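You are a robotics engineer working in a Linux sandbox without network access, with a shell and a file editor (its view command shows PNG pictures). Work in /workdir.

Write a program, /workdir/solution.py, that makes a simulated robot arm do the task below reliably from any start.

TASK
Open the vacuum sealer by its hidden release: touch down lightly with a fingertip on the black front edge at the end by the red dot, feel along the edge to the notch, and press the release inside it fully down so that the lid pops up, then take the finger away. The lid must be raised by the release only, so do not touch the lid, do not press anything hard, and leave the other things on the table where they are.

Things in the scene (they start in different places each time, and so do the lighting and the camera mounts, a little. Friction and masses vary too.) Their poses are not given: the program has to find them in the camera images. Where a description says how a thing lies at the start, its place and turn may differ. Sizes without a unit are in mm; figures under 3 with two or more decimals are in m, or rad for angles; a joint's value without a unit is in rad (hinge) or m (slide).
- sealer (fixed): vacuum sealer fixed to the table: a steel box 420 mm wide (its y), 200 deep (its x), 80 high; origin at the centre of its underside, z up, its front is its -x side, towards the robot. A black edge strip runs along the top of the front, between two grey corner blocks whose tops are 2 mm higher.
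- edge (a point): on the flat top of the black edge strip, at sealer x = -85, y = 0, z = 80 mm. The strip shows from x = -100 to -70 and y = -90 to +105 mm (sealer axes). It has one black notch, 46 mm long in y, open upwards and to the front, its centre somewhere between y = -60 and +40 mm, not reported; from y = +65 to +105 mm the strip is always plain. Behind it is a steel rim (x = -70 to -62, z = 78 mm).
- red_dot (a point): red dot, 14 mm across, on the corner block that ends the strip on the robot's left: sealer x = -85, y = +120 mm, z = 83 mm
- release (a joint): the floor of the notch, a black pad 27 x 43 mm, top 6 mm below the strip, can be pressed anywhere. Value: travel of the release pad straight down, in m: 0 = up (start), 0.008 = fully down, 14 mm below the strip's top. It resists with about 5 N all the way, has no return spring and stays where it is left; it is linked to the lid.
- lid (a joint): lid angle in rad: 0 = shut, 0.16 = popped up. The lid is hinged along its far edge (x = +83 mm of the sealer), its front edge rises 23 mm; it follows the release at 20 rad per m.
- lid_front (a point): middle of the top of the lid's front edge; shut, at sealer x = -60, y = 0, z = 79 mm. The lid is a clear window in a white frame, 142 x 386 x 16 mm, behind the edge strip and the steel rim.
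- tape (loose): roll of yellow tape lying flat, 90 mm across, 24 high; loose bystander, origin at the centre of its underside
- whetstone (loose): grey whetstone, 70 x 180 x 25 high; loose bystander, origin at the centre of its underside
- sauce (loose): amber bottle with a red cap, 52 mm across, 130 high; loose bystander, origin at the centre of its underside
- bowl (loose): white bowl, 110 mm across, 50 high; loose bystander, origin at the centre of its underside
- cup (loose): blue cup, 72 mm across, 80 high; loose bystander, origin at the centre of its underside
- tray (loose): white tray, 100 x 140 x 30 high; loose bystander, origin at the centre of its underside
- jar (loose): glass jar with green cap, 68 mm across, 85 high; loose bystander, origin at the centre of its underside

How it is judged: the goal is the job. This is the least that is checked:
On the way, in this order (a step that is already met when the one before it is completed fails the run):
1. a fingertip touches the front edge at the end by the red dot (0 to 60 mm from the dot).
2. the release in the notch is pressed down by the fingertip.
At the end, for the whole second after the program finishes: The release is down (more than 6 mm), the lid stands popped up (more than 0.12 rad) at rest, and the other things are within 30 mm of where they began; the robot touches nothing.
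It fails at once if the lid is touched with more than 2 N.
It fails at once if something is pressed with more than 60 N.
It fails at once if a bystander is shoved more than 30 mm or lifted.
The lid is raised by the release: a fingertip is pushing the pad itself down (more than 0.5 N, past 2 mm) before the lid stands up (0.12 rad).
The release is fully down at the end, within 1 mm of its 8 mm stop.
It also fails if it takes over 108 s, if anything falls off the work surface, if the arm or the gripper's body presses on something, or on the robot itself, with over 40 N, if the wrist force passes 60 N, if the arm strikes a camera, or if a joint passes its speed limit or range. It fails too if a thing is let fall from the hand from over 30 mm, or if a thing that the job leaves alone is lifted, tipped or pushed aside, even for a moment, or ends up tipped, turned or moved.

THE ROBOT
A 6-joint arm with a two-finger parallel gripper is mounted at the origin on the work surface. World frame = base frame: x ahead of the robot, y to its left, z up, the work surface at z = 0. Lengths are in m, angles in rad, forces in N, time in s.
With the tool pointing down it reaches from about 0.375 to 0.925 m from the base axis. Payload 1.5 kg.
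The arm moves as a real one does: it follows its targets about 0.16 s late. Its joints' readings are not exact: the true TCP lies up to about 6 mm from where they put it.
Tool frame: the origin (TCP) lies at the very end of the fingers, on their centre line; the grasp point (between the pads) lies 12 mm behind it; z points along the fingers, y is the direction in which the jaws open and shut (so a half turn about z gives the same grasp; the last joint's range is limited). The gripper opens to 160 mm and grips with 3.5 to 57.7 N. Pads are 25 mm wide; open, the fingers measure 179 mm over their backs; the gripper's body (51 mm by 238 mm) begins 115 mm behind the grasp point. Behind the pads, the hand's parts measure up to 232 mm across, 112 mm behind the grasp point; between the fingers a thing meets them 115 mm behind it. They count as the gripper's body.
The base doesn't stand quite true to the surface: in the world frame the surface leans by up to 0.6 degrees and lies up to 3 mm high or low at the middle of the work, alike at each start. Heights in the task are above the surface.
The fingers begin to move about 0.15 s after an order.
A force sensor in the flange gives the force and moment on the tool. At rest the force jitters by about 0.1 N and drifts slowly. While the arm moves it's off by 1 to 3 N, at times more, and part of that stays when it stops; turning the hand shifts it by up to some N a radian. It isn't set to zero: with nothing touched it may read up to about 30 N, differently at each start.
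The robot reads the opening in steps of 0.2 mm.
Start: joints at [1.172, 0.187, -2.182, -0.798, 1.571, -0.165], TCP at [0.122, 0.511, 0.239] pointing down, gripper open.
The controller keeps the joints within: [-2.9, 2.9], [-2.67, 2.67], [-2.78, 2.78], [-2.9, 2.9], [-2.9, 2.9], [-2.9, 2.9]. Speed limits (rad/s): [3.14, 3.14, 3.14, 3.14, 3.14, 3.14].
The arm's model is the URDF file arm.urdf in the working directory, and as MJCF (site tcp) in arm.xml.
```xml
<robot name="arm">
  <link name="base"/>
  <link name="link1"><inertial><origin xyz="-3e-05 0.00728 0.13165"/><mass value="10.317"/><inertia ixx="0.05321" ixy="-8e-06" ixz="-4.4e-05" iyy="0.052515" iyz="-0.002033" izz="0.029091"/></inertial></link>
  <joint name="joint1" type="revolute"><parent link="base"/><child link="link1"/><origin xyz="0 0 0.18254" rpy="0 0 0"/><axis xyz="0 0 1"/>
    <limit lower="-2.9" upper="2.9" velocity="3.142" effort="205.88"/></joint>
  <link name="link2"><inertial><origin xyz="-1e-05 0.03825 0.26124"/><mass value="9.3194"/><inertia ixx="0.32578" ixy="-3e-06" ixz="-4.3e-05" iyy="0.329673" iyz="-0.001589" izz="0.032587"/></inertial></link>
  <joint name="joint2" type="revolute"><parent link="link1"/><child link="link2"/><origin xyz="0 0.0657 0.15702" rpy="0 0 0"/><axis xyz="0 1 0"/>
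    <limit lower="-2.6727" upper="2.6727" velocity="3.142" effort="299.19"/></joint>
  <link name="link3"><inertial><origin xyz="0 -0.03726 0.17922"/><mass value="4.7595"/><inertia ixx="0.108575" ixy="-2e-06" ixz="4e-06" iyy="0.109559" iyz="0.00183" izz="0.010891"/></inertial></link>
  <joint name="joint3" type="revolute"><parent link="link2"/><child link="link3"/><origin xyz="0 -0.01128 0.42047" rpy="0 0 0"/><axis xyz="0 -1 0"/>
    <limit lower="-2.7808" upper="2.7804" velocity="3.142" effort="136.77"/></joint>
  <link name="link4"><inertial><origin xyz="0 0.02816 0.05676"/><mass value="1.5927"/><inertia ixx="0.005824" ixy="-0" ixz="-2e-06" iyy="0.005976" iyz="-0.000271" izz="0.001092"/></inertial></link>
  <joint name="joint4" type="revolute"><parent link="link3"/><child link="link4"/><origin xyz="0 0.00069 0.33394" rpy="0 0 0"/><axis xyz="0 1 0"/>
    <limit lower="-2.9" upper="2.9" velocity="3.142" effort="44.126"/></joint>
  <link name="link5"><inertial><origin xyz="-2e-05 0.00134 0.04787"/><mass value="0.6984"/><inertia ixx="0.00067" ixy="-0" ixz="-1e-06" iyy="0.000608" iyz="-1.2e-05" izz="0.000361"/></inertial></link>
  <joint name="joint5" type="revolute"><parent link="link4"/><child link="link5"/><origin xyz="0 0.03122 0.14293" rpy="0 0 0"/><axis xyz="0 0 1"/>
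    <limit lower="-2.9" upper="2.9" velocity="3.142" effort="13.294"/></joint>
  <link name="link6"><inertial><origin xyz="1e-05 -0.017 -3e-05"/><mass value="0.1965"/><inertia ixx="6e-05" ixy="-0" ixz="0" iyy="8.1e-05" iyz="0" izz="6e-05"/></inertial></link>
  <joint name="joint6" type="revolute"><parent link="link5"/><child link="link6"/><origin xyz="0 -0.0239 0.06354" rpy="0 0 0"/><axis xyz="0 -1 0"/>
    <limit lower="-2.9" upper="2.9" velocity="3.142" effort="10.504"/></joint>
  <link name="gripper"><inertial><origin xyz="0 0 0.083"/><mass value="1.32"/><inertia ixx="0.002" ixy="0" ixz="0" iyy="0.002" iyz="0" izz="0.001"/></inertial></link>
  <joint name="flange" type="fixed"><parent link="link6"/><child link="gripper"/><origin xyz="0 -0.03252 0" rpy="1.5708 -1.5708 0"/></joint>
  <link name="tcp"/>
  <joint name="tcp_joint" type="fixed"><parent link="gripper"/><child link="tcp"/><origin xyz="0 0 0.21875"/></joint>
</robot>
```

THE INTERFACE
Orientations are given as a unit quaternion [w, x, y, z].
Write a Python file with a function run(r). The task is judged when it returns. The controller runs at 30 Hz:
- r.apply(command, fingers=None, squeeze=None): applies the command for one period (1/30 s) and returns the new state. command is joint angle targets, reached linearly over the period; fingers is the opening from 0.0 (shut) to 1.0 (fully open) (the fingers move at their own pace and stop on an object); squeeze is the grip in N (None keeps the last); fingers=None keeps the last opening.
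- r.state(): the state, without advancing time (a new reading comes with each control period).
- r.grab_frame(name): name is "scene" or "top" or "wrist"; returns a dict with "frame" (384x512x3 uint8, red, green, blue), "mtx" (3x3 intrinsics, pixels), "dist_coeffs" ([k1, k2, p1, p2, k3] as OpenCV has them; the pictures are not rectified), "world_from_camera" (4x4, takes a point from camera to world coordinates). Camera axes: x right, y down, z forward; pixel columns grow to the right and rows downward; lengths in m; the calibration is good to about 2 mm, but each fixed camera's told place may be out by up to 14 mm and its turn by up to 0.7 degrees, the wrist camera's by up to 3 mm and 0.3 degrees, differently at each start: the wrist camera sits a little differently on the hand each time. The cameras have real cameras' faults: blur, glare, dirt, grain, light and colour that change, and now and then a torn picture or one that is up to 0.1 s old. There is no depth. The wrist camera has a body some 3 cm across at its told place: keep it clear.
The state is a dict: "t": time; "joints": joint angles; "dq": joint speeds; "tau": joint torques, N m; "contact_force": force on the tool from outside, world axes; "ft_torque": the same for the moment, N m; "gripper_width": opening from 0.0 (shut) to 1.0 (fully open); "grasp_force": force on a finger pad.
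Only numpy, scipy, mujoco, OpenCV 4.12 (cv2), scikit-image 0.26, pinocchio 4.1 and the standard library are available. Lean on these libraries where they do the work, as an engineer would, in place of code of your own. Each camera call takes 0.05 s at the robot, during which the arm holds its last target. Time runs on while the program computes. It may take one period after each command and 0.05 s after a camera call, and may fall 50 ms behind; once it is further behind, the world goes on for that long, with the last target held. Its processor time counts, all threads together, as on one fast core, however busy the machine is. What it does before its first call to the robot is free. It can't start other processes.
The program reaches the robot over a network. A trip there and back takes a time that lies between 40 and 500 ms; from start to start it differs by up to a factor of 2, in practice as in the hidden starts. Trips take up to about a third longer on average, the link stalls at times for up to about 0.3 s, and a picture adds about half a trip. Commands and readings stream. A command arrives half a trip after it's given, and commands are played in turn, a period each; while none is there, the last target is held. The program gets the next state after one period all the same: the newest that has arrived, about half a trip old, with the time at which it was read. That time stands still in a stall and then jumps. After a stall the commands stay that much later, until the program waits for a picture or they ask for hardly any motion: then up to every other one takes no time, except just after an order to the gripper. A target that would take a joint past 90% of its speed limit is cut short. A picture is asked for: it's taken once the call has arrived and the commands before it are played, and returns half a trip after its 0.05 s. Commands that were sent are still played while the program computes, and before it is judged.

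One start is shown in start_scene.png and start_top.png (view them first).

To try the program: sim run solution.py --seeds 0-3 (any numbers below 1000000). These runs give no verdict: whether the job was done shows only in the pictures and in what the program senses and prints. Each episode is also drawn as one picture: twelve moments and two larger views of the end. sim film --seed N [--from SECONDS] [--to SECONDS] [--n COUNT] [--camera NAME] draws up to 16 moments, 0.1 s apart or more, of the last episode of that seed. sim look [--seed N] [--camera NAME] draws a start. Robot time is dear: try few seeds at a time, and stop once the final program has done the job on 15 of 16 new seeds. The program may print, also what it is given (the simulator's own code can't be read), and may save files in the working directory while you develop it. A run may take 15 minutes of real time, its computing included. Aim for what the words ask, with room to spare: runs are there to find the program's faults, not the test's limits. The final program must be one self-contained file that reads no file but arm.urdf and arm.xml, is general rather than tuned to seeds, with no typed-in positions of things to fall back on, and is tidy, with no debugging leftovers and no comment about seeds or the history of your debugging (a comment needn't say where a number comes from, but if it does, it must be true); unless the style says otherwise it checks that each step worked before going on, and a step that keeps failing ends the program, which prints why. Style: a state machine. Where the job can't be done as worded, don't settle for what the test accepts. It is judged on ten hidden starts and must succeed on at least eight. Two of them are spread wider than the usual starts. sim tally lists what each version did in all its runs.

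View /workdir/start_scene.png

View /workdir/start_top.png

```bash
cd /workdir; ls -la; cat arm.xml; sim --help; nproc
```

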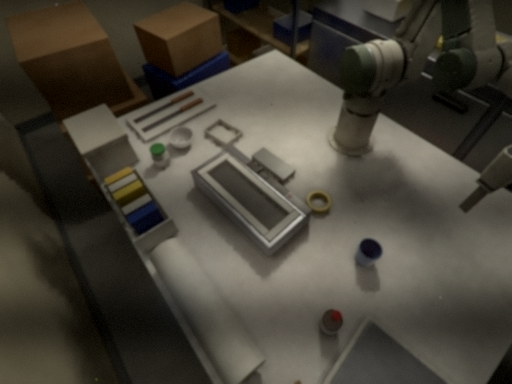

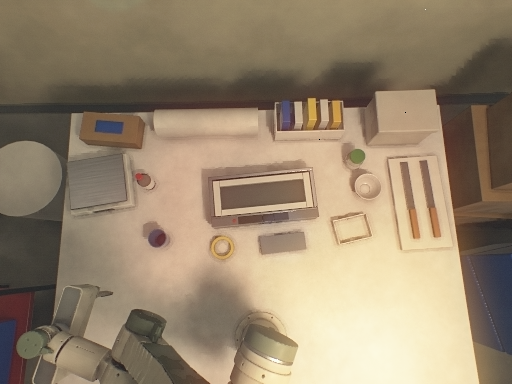

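```text
total 512
drwxr-xr-x  3 agent agent   4096 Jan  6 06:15 .
drwxr-xr-x 23 root  root    4096 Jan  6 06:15 ..
-rw-r--r--  1 agent agent   3054 Jan  1  1970 arm.urdf
-rw-r--r--  1 agent agent   2090 Jan  1  1970 arm.xml
drwxr-xr-x  2 agent agent   4096 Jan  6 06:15 pics
-rw-r--r--  1 agent agent 258195 Jan  1  1970 start_scene.png
-rw-r--r--  1 agent agent 239717 Jan  1  1970 start_top.png
<mujoco model="arm">
  <compiler angle="radian" eulerseq="XYZ"/>
  <worldbody>
    <body name="link1" pos="0 0 0.18254" euler="0 0 0">
      <joint name="joint1" axis="0 0 1" range="-2.9 2.9" armature="4.97"/>
      <inertial pos="-3e-05 0.00728 0.13165" mass="10.317" fullinertia="0.05321 0.052515 0.029091 -8e-06 -4.4e-05 -0.002033"/>
      <body name="link2" pos="0 0.0657 0.15702" euler="0 0 0">
        <joint name="joint2" axis="0 1 0" range="-2.6727 2.6727" armature="8.31"/>
        <inertial pos="-1e-05 0.03825 0.26124" mass="9.3194" fullinertia="0.32578 0.329673 0.032587 -3e-06 -4.3e-05 -0.001589"/>
        <body name="link3" pos="0 -0.01128 0.42047" euler="0 0 0">
          <joint name="joint3" axis="0 -1 0" range="-2.7808 2.7804" armature="2.73"/>
          <inertial pos="0 -0.03726 0.17922" mass="4.7595" fullinertia="0.108575 0.109559 0.010891 -2e-06 4e-06 0.00183"/>
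          <body name="link4" pos="0 0.00069 0.33394" euler="0 0 0">
            <joint name="joint4" axis="0 1 0" range="-2.9 2.9" armature="0.348"/>
            <inertial pos="0 0.02816 0.05676" mass="1.5927" fullinertia="0.005824 0.005976 0.001092 -0 -2e-06 -0.000271"/>
            <body name="link5" pos="0 0.03122 0.14293" euler="0 0 0">
              <joint name="joint5" axis="0 0 1" range="-2.9 2.9" armature="0.0732"/>
              <inertial pos="-2e-05 0.00134 0.04787" mass="0.6984" fullinertia="0.00067 0.000608 0.000361 -0 -1e-06 -1.2e-05"/>
              <body name="link6" pos="0 -0.0239 0.06354" euler="0 0 0">
                <joint name="joint6" axis="0 -1 0" range="-2.9 2.9" armature="0.0437"/>
                <inertial pos="1e-05 -0.017 -3e-05" mass="0.1965" fullinertia="6e-05 8.1e-05 6e-05 -0 0 0"/>
                <body name="gripper" pos="0 -0.03252 0" euler="1.5708 -1.5708 0">
                  <inertial pos="0 0 0.083" mass="1.32" diaginertia="0.002 0.002 0.001"/>
                  <site name="tcp" pos="0 0 0.21875"/>
                </body>
              </body>
            </body>
          </body>
        </body>
      </body>
    </body>
  </worldbody>
</mujoco>usage: sim [-h] {run,look,film,tally} ...

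positional arguments:
  {run,look,film,tally}

options:
  -h, --help            show this help message and exit
4
```

```bash
cd /workdir; sim run --help; sim look --help; sim film --help; for s in 1 2 3 4 5 6; do sim look --seed $s --camera top; done; sim look --seed 1 --camera wrist; ls pics
```

```text
usage: sim run [-h] [--seeds SEEDS] [--film] program

positional arguments:
  program

options:
  -h, --help     show this help message and exit
  --seeds SEEDS
  --film
usage: sim look [-h] [--seed SEED] [--camera CAMERA]

options:
  -h, --help       show this help message and exit
  --seed SEED
  --camera CAMERA
usage: sim film [-h] [--seed SEED] [--from START] [--to STOP] [--n N]
                [--camera CAMERA]

options:
  -h, --help       show this help message and exit
  --seed SEED
  --from START
  --to STOP
  --n N
  --camera CAMERA
picture: /workdir/pics/look_1.png
picture: /workdir/pics/look_2.png
picture: /workdir/pics/look_3.png
picture: /workdir/pics/look_4.png
picture: /workdir/pics/look_5.png
picture: /workdir/pics/look_6.png
picture: /workdir/pics/look_7.png
look_1.png
look_2.png
look_3.png
look_4.png
look_5.png
look_6.png
look_7.png
```

```bash
cd /workdir; python3 -c "
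import cv2,numpy as np
ims=[cv2.imread(f'pics/look_{i}.png') for i in range(1,8)]
print([i.shape for i in ims])
cv2.imwrite('m.png',np.vstack([np.hstack(ims[:3]),np.hstack(ims[3:6])]))"
```

View /workdir/m.png

View /workdir/pics/look_7.png

```text
[(384, 512, 3), (384, 512, 3), (384, 512, 3), (384, 512, 3), (384, 512, 3), (384, 512, 3), (384, 512, 3)]
```

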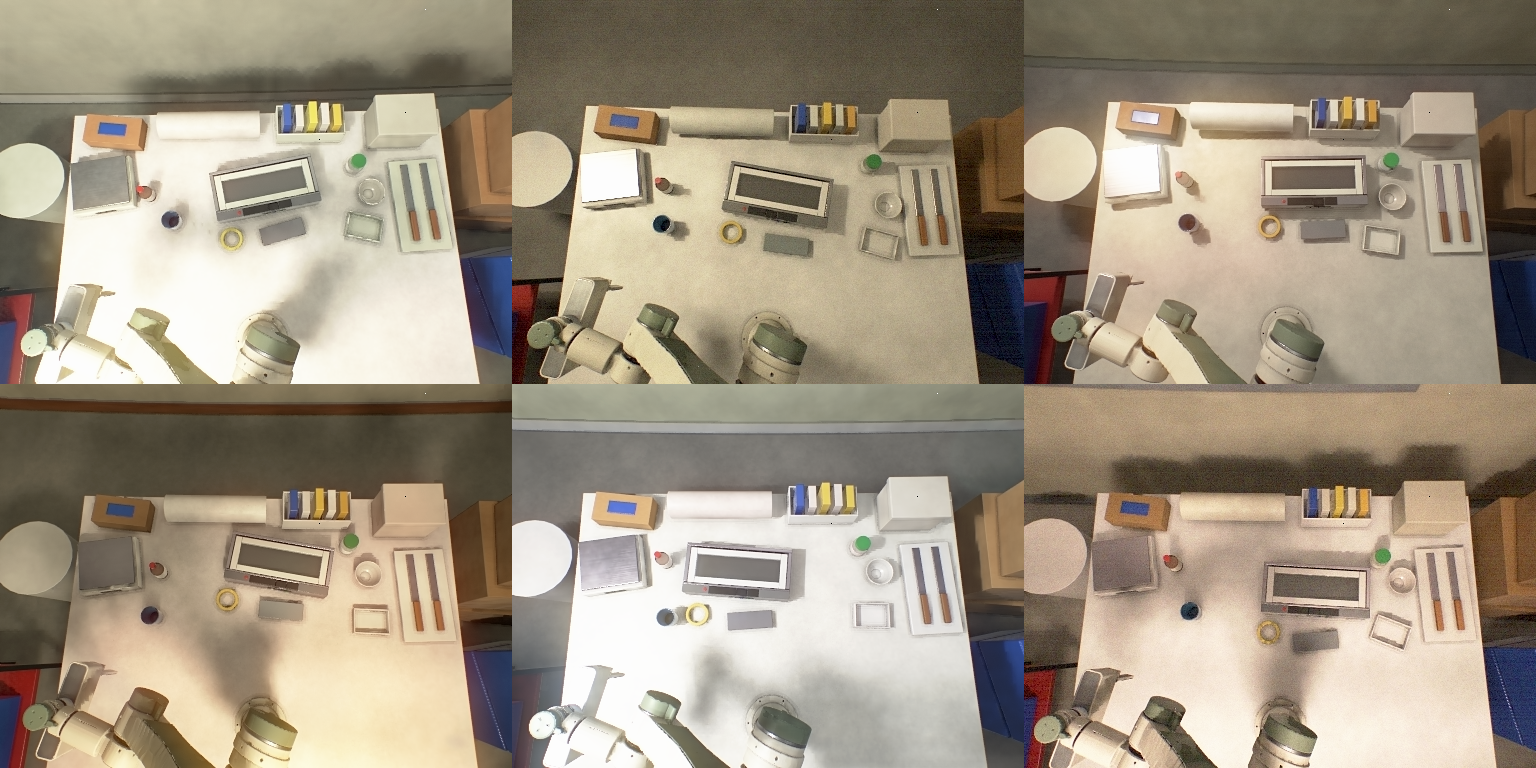

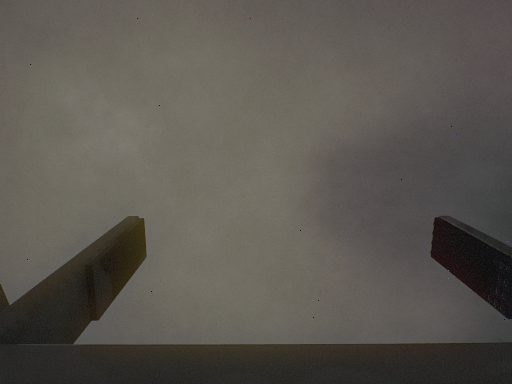

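```bash
cd /workdir; mkdir -p d; cat > p0.py <<'E'
import numpy as np, pickle, mujoco, time
def run(r):
    m=mujoco.MjModel.from_xml_path('arm.xml'); d=mujoco.MjData(m)
    s=r.state(); print(s)
    d.qpos[:]=s['joints']; mujoco.mj_kinematics(m,d)
    T=np.eye(4);T[:3,:3]=d.site_xmat[0].reshape(3,3);T[:3,3]=d.site_xpos[0]
    np.set_printoptions(precision=4,suppress=True); print(T)
    F={}
    for n in ['top','scene','wrist']:
        f=r.grab_frame(n);F[n]=f;print(n,r.state()['t'],{k:v for k,v in f.items() if k!='frame'})
    print(np.linalg.inv(T)@f['world_from_camera'])
    pickle.dump(F,open('d/p0.pkl','wb'))
E
sim run p0.py --seeds 1; ls d
```

```text
seed 1: ran (3.24 s)
  peaks (forces smoothed over 0.04 s; joint_speed as a share of its limit): {'wrist_N': 0.43, 'joint_speed': 0.0}
  printed:
    {'t': 0.0, 'joints': array([ 1.17177979,  0.19235072, -2.18957286, -0.79186267,  1.57082884,
           -0.16519802]), 'dq': array([-0.0005232 , -0.00072885,  0.0014316 , -0.00161206,  0.00046508,
            0.00120773]), 'tau': array([ 5.01800323e-02, -3.15082632e+01,  1.96587140e+01, -5.09670299e+00,
           -1.90809280e-03,  3.37404534e-03]), 'contact_force': array([ 0.62156362, -4.57147159, -1.99473822]), 'ft_torque': array([-0.04404903,  0.01933119, -0.04391996]), 'grasp_force': 0.0, 'gripper_width': 0.9995311327831958}
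    [[ 0.2316  0.9728 -0.0075  0.1192]
     [ 0.9726 -0.2317 -0.0177  0.5049]
     [-0.019  -0.0032 -0.9998  0.2311]
     [ 0.      0.      0.      1.    ]]
    top 0.4667 {'mtx': array([[321.2 ,   0.  , 255.82],
           [  0.  , 321.2 , 204.78],
           [  0.  ,   0.  ,   1.  ]]), 'dist_coeffs': array([0.0427, 0.    , 0.    , 0.    , 0.    ]), 'world_from_camera': array([[-0.0199, -0.981 ,  0.1932,  0.2579],
           [-0.9998,  0.0207,  0.0022,  0.0264],
           [-0.0061, -0.1931, -0.9812,  1.3206],
           [ 0.    ,  0.    ,  0.    ,  1.    ]])}
    scene 1.025 {'mtx': array([[281.728,   0.   , 262.732],
           [  0.   , 281.728, 185.804],
           [  0.   ,   0.   ,   1.   ]]), 'dist_coeffs': array([0., 0., 0., 0., 0.]), 'world_from_camera': array([[-0.7455,  0.5503, -0.376 ,  0.8654],
           [ 0.6665,  0.6177, -0.4174,  0.4254],
           [ 0.0026, -0.5617, -0.8273,  0.8494],
           [ 0.    ,  0.    ,  0.    ,  1.    ]])}
    wrist 1.6333 {'mtx': array([[370.16 ,   0.   , 254.54 ],
           [  0.   , 370.128, 193.332],
           [  0.   ,   0.   ,   1.   ]]), 'dist_coeffs': array([ 0.009 , -0.0568,  0.0005, -0.0011,  0.0379]), 'world_from_camera': array([[ 0.9728, -0.2247, -0.0557,  0.115 ],
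           [-0.2315, -0.9471, -0.2222,  0.5773],
           [-0.0028,  0.2291, -0.9734,  0.4276],
           [ 0.    ,  0.    ,  0.    ,  1.    ]])}
    [[ 0.0003 -0.9776 -0.2105  0.0658]
     [ 1.      0.0002  0.0004 -0.0215]
     [-0.0004 -0.2105  0.9776 -0.1978]
     [ 0.      0.      0.      1.    ]]
1 run
p0.pkl
```

```bash
cd /workdir; cat > ortho.py <<'E'
import numpy as np, cv2
def ortho(f,c,yaw,hx,hy,res,z):
    xs=np.arange(hx,-hx-1e-9,-res); ys=np.arange(hy,-hy-1e-9,-res)
    X,Y=np.meshgrid(xs,ys,indexing='ij')
    P=np.stack([c[0]+X*np.cos(yaw)-Y*np.sin(yaw),c[1]+X*np.sin(yaw)+Y*np.cos(yaw),np.full_like(X,z)],-1).reshape(-1,3)
    T=np.linalg.inv(f['world_from_camera'])
    uv=cv2.projectPoints(P,cv2.Rodrigues(T[:3,:3])[0],T[:3,3],f['mtx'],f['dist_coeffs'])[0].reshape(*X.shape,2).astype(np.float32)
    return cv2.remap(f['frame'],uv[...,0],uv[...,1],cv2.INTER_CUBIC)
E
python3 -c "
from ortho import *
import pickle
F=pickle.load(open('d/p0.pkl','rb'))
cv2.imwrite('m.png',np.vstack([ortho(F[n],(.58,0),0,.2,.4,.001,.08) for n in ('top','scene')])[...,::-1])"
```

View /workdir/m.png

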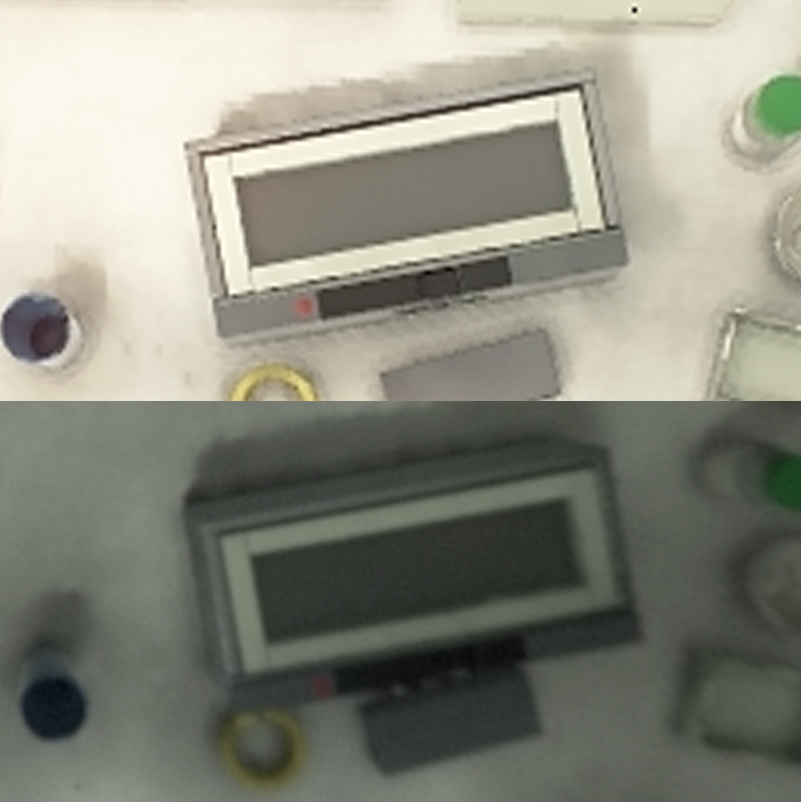

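```bash
cd /workdir; cat > lib.py <<'E'
import numpy as np, cv2, mujoco
from scipy.spatial.transform import Rotation as Rot
from ortho import ortho
m=mujoco.MjModel.from_xml_path('arm.xml'); d=mujoco.MjData(m)
def fk(q):
    d.qpos[:]=q; mujoco.mj_kinematics(m,d); return d.site_xpos[0].copy(), d.site_xmat[0].reshape(3,3).copy()
def ik(p,R,q):
    q=np.array(q,float);J=np.zeros((6,6))
    for _ in range(50):
        p0,R0=fk(q); e=np.r_[p-p0,Rot.from_matrix(R@R0.T).as_rotvec()]
        if np.abs(e).max()<1e-6: break
        mujoco.mj_comPos(m,d); mujoco.mj_jacSite(m,d,J[:3],J[3:],0)
        dq=np.linalg.solve(J,e); q+=dq*min(1,.3/np.abs(dq).max())
    return q
def down(y): return Rot.from_euler('z',y).as_matrix()@np.diag([1,-1,-1.])
def templ(res):
    xs=np.arange(.1,-.1-1e-9,-res); ys=np.arange(.208,-.208-1e-9,-res)
    X,Y=np.meshgrid(xs,ys,indexing='ij'); t=np.full(X.shape,.5,np.float32)
    t[(X>-.06)&(X<.082)&(abs(Y)<.193)]=1
    t[(X>-.033)&(X<.055)&(abs(Y)<.165)]=.35
    t[(X<-.07)&(Y>-.09)&(Y<.105)]=.15
    return cv2.GaussianBlur(t,(0,0),.7)
def coarse(f):
    res=.004;t=templ(res);best=(-1,)
    for yaw in np.radians(np.arange(-40,41,3)):
        c=np.array([.6,0]);g=ortho(f,c,yaw,.32,.52,res,.08).mean(2).astype(np.float32)
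        s=cv2.matchTemplate(g,t,cv2.TM_CCOEFF_NORMED);_,v,_,(j,i)=cv2.minMaxLoc(s)
        x=.32-.1-i*res;y=.52-.208-j*res
        if v>best[0]: best=(v,c+[x*np.cos(yaw)-y*np.sin(yaw),x*np.sin(yaw)+y*np.cos(yaw)],yaw)
    return best
E
cat > p1.py <<'E'
import sys; sys.path.insert(0,'/workdir')
from lib import *
import pickle
def run(r):
    F={};L=[]
    F['top']=r.grab_frame('top'); F['scene']=r.grab_frame('scene'); v,c,yaw=coarse(F['top']); print(v,c,yaw)
    q=r.state()['joints'].copy()
    def W(x,y,z): return np.array([c[0]+x*np.cos(yaw)-y*np.sin(yaw),c[1]+x*np.sin(yaw)+y*np.cos(yaw),z])
    def go(p,T):
        nonlocal q
        q1=ik(p,down(yaw),q);n=int(T*30)
        for i in range(1,n+31):
            u=min(1,i/n);u=u**3*(10-15*u+6*u*u);qq=q+(q1-q)*u
            L.append((qq,r.apply(qq,fingers=0.)))
        q=q1
    for k,(p,T) in enumerate([(W(-.11,0,.26),3),(W(-.11,0.04,.17),1.5),(W(-.09,0.085,.115),1.5)]):
        go(p,T);F[k]=r.grab_frame('wrist');F[k]['q']=r.state()['joints'];print(p,fk(F[k]['q'])[0],r.state()['contact_force'])
    F['pose']=(c,yaw);F['L']=L
    pickle.dump(F,open('d/p1_%d.pkl'%int(c[0]*1e4),'wb'))
E
cat ortho.py > p1x.py; grep -v "from ortho" lib.py >> p1x.py; tail -n +3 p1.py >> p1x.py; sim run p1x.py --seeds 1-2; ls d
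python3 -c "
import pickle,glob,cv2,numpy as np
cv2.imwrite('m.png',np.vstack([np.hstack([pickle.load(open(n,'rb'))[k]['frame'] for k in range(3)]) for n in sorted(glob.glob('d/p1_*'))])[...,::-1])"
```

View /workdir/m.png

```text
seed 1: ran (13.95 s, 0.27 s of it while the program computed)
  peaks (forces smoothed over 0.04 s; joint_speed as a share of its limit): {'wrist_N': 0.93, 'joint_speed': 0.28}
  printed:
    0.8635402917861938 [ 0.57644095 -0.00457942] 0.19198621771937624
    [ 0.46846196 -0.02556841  0.26      ] [ 0.4684629  -0.02557114  0.26000077] [-5.03686958 -4.5589896  -1.95545243]
    [0.4608296  0.01369668 0.17      ] [0.46083686 0.01371435 0.17000414] [-5.01749356 -5.01723954 -1.81407655]
    [0.47187574 0.06168609 0.115     ] [0.47187904 0.06168066 0.11500335] [-5.1342624  -5.51682979 -2.24164281]
seed 2: ran (14.85 s, 0.18 s of it while the program computed)
  peaks (forces smoothed over 0.04 s; joint_speed as a share of its limit): {'wrist_N': 1.31, 'joint_speed': 0.27}
  printed:
    0.889060378074646 [ 0.57011328 -0.03128552] -0.17453292519943295
    [ 0.46178443 -0.01218422  0.26      ] [ 0.46178769 -0.01216989  0.25999982] [-2.95950311 -2.50962703 -6.53626144]
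    [0.46873035 0.02720809 0.17      ] [0.46873436 0.02721178 0.17000293] [-2.47957468 -3.15802596 -6.78863982]
    [0.49624068 0.06805147 0.115     ] [0.49624086 0.06805353 0.11500124] [-2.50007487 -2.90313088 -6.48749187]
seed 1 drawn, picture: /workdir/pics/film_3_1.png
seed 2 drawn, picture: /workdir/pics/film_3_2.png
2 run
p0.pkl
p1_5701.pkl
p1_5764.pkl
```

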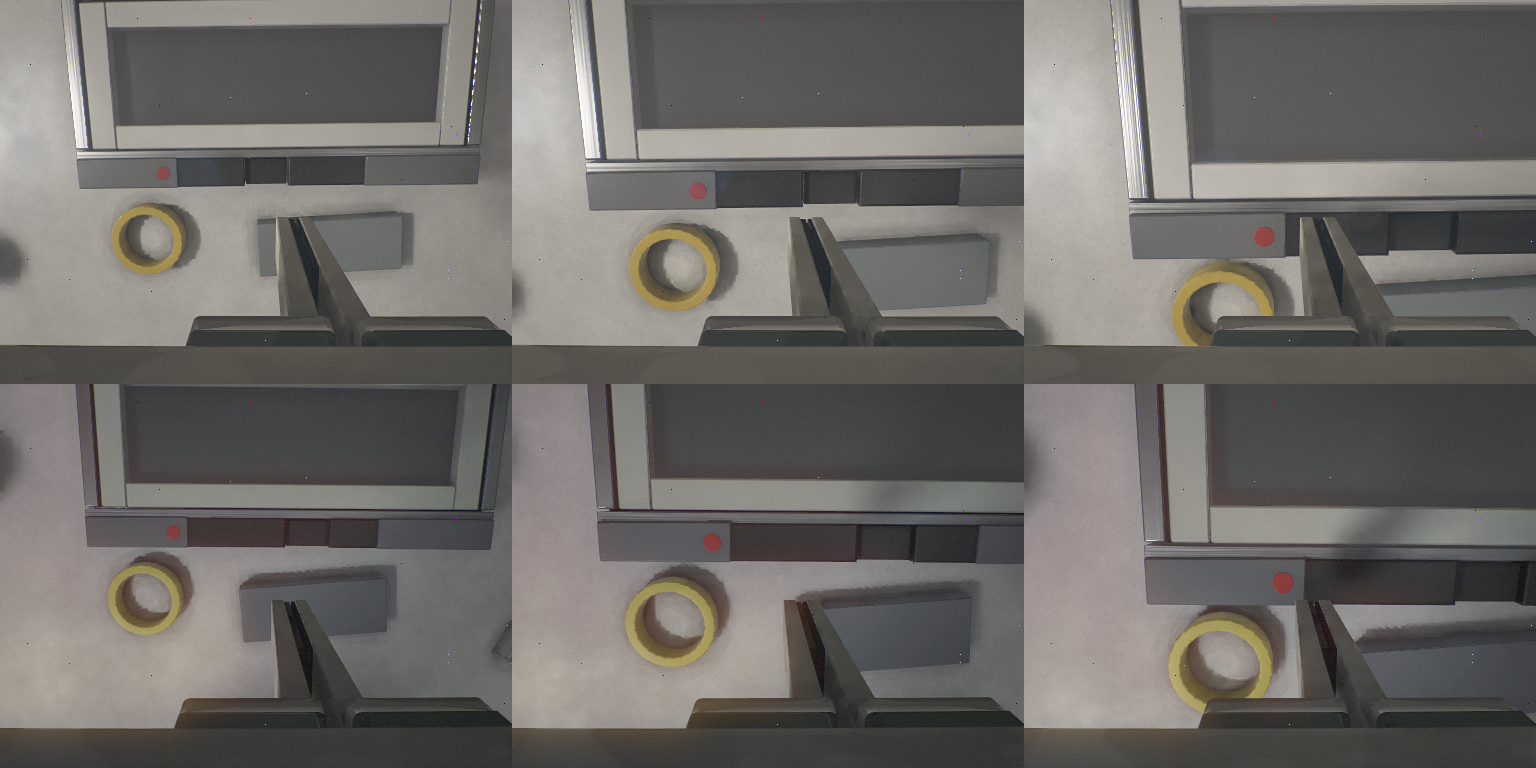

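```bash
cd /workdir; cat > a1.py <<'E'
from lib import *
import pickle,glob
np.set_printoptions(precision=4,suppress=True)
rows=[];z=[]
for n in sorted(glob.glob('d/p1_*')):
    F=pickle.load(open(n,'rb'));c,yaw=F['pose']
    rows.append(np.hstack([ortho(F[k],c,yaw,.13,.23,.0006,.08) for k in (0,2)]))
    for k in range(3):
        f=F[k];p,R=fk(f['q']);T=np.eye(4);T[:3,:3]=R;T[:3,3]=p
        X=np.linalg.inv(T)@f['world_from_camera'];print(X[:3,3],Rot.from_matrix(X[:3,:3]).as_rotvec())
        im=f['frame'].astype(float);m_=(im[...,0]>1.6*im[...,1])&(im[...,0]>80);m_[260:]=0
        v,u=np.nonzero(m_);ray=np.r_[cv2.undistortPoints(np.array([[[np.median(u),np.median(v)]]]),f['mtx'],f['dist_coeffs']).ravel(),1]
        W=f['world_from_camera'];ray=W[:3,:3]@ray;print('dot',W[:3,3]+ray*(.083-W[2,3])/ray[2])
    Ti=np.linalg.inv(X)
    uv=cv2.projectPoints(np.array([[0,0,0],[.0125,-.0095,0],[.0125,.0095,0.],[-.0125,-.0095,0],[-.0125,.0095,0.]]),cv2.Rodrigues(Ti[:3,:3])[0],Ti[:3,3],f['mtx'],f['dist_coeffs'])[0].reshape(-1,2);print(uv)
    im=cv2.resize(F[1]['frame'][200:296,250:346],None,fx=8,fy=8,interpolation=cv2.INTER_CUBIC)
    for a in uv: cv2.circle(im,tuple(((a-[250,200]+.5)*8).astype(int)),3,(255,0,0),-1)
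    z.append(im)
cv2.imwrite('m.png',np.vstack(rows)[...,::-1]);cv2.imwrite('m2.png',np.hstack(z)[...,::-1])
E
python3 a1.py
```

View /workdir/m.png

View /workdir/m2.png

View /workdir/pics/film_3_1.png

```text
[ 0.0658 -0.0215 -0.1979] [-0.1667 -0.1659  1.5642]
dot [0.4881 0.0999 0.083 ]
[ 0.0658 -0.0214 -0.198 ] [-0.1666 -0.1659  1.5642]
dot [0.4891 0.1007 0.083 ]
[ 0.0658 -0.0214 -0.1979] [-0.1666 -0.1659  1.5642]
dot [0.4897 0.1005 0.083 ]
[[292.6357 233.9632]
 [275.9596 212.3848]
 [310.296  212.391 ]
 [275.4085 255.0085]
 [308.8926 255.0066]]
[ 0.0658 -0.0214 -0.1979] [-0.1667 -0.1659  1.5642]
dot [0.4801 0.0821 0.083 ]
[ 0.0659 -0.0214 -0.1979] [-0.1666 -0.1659  1.5642]
dot [0.4806 0.0821 0.083 ]
[ 0.0658 -0.0214 -0.1979] [-0.1666 -0.1659  1.5642]
dot [0.4813 0.083  0.083 ]
[[292.6268 233.9734]
 [275.9507 212.3952]
 [310.2869 212.4014]
 [275.3997 255.0185]
 [308.8838 255.0167]]
```

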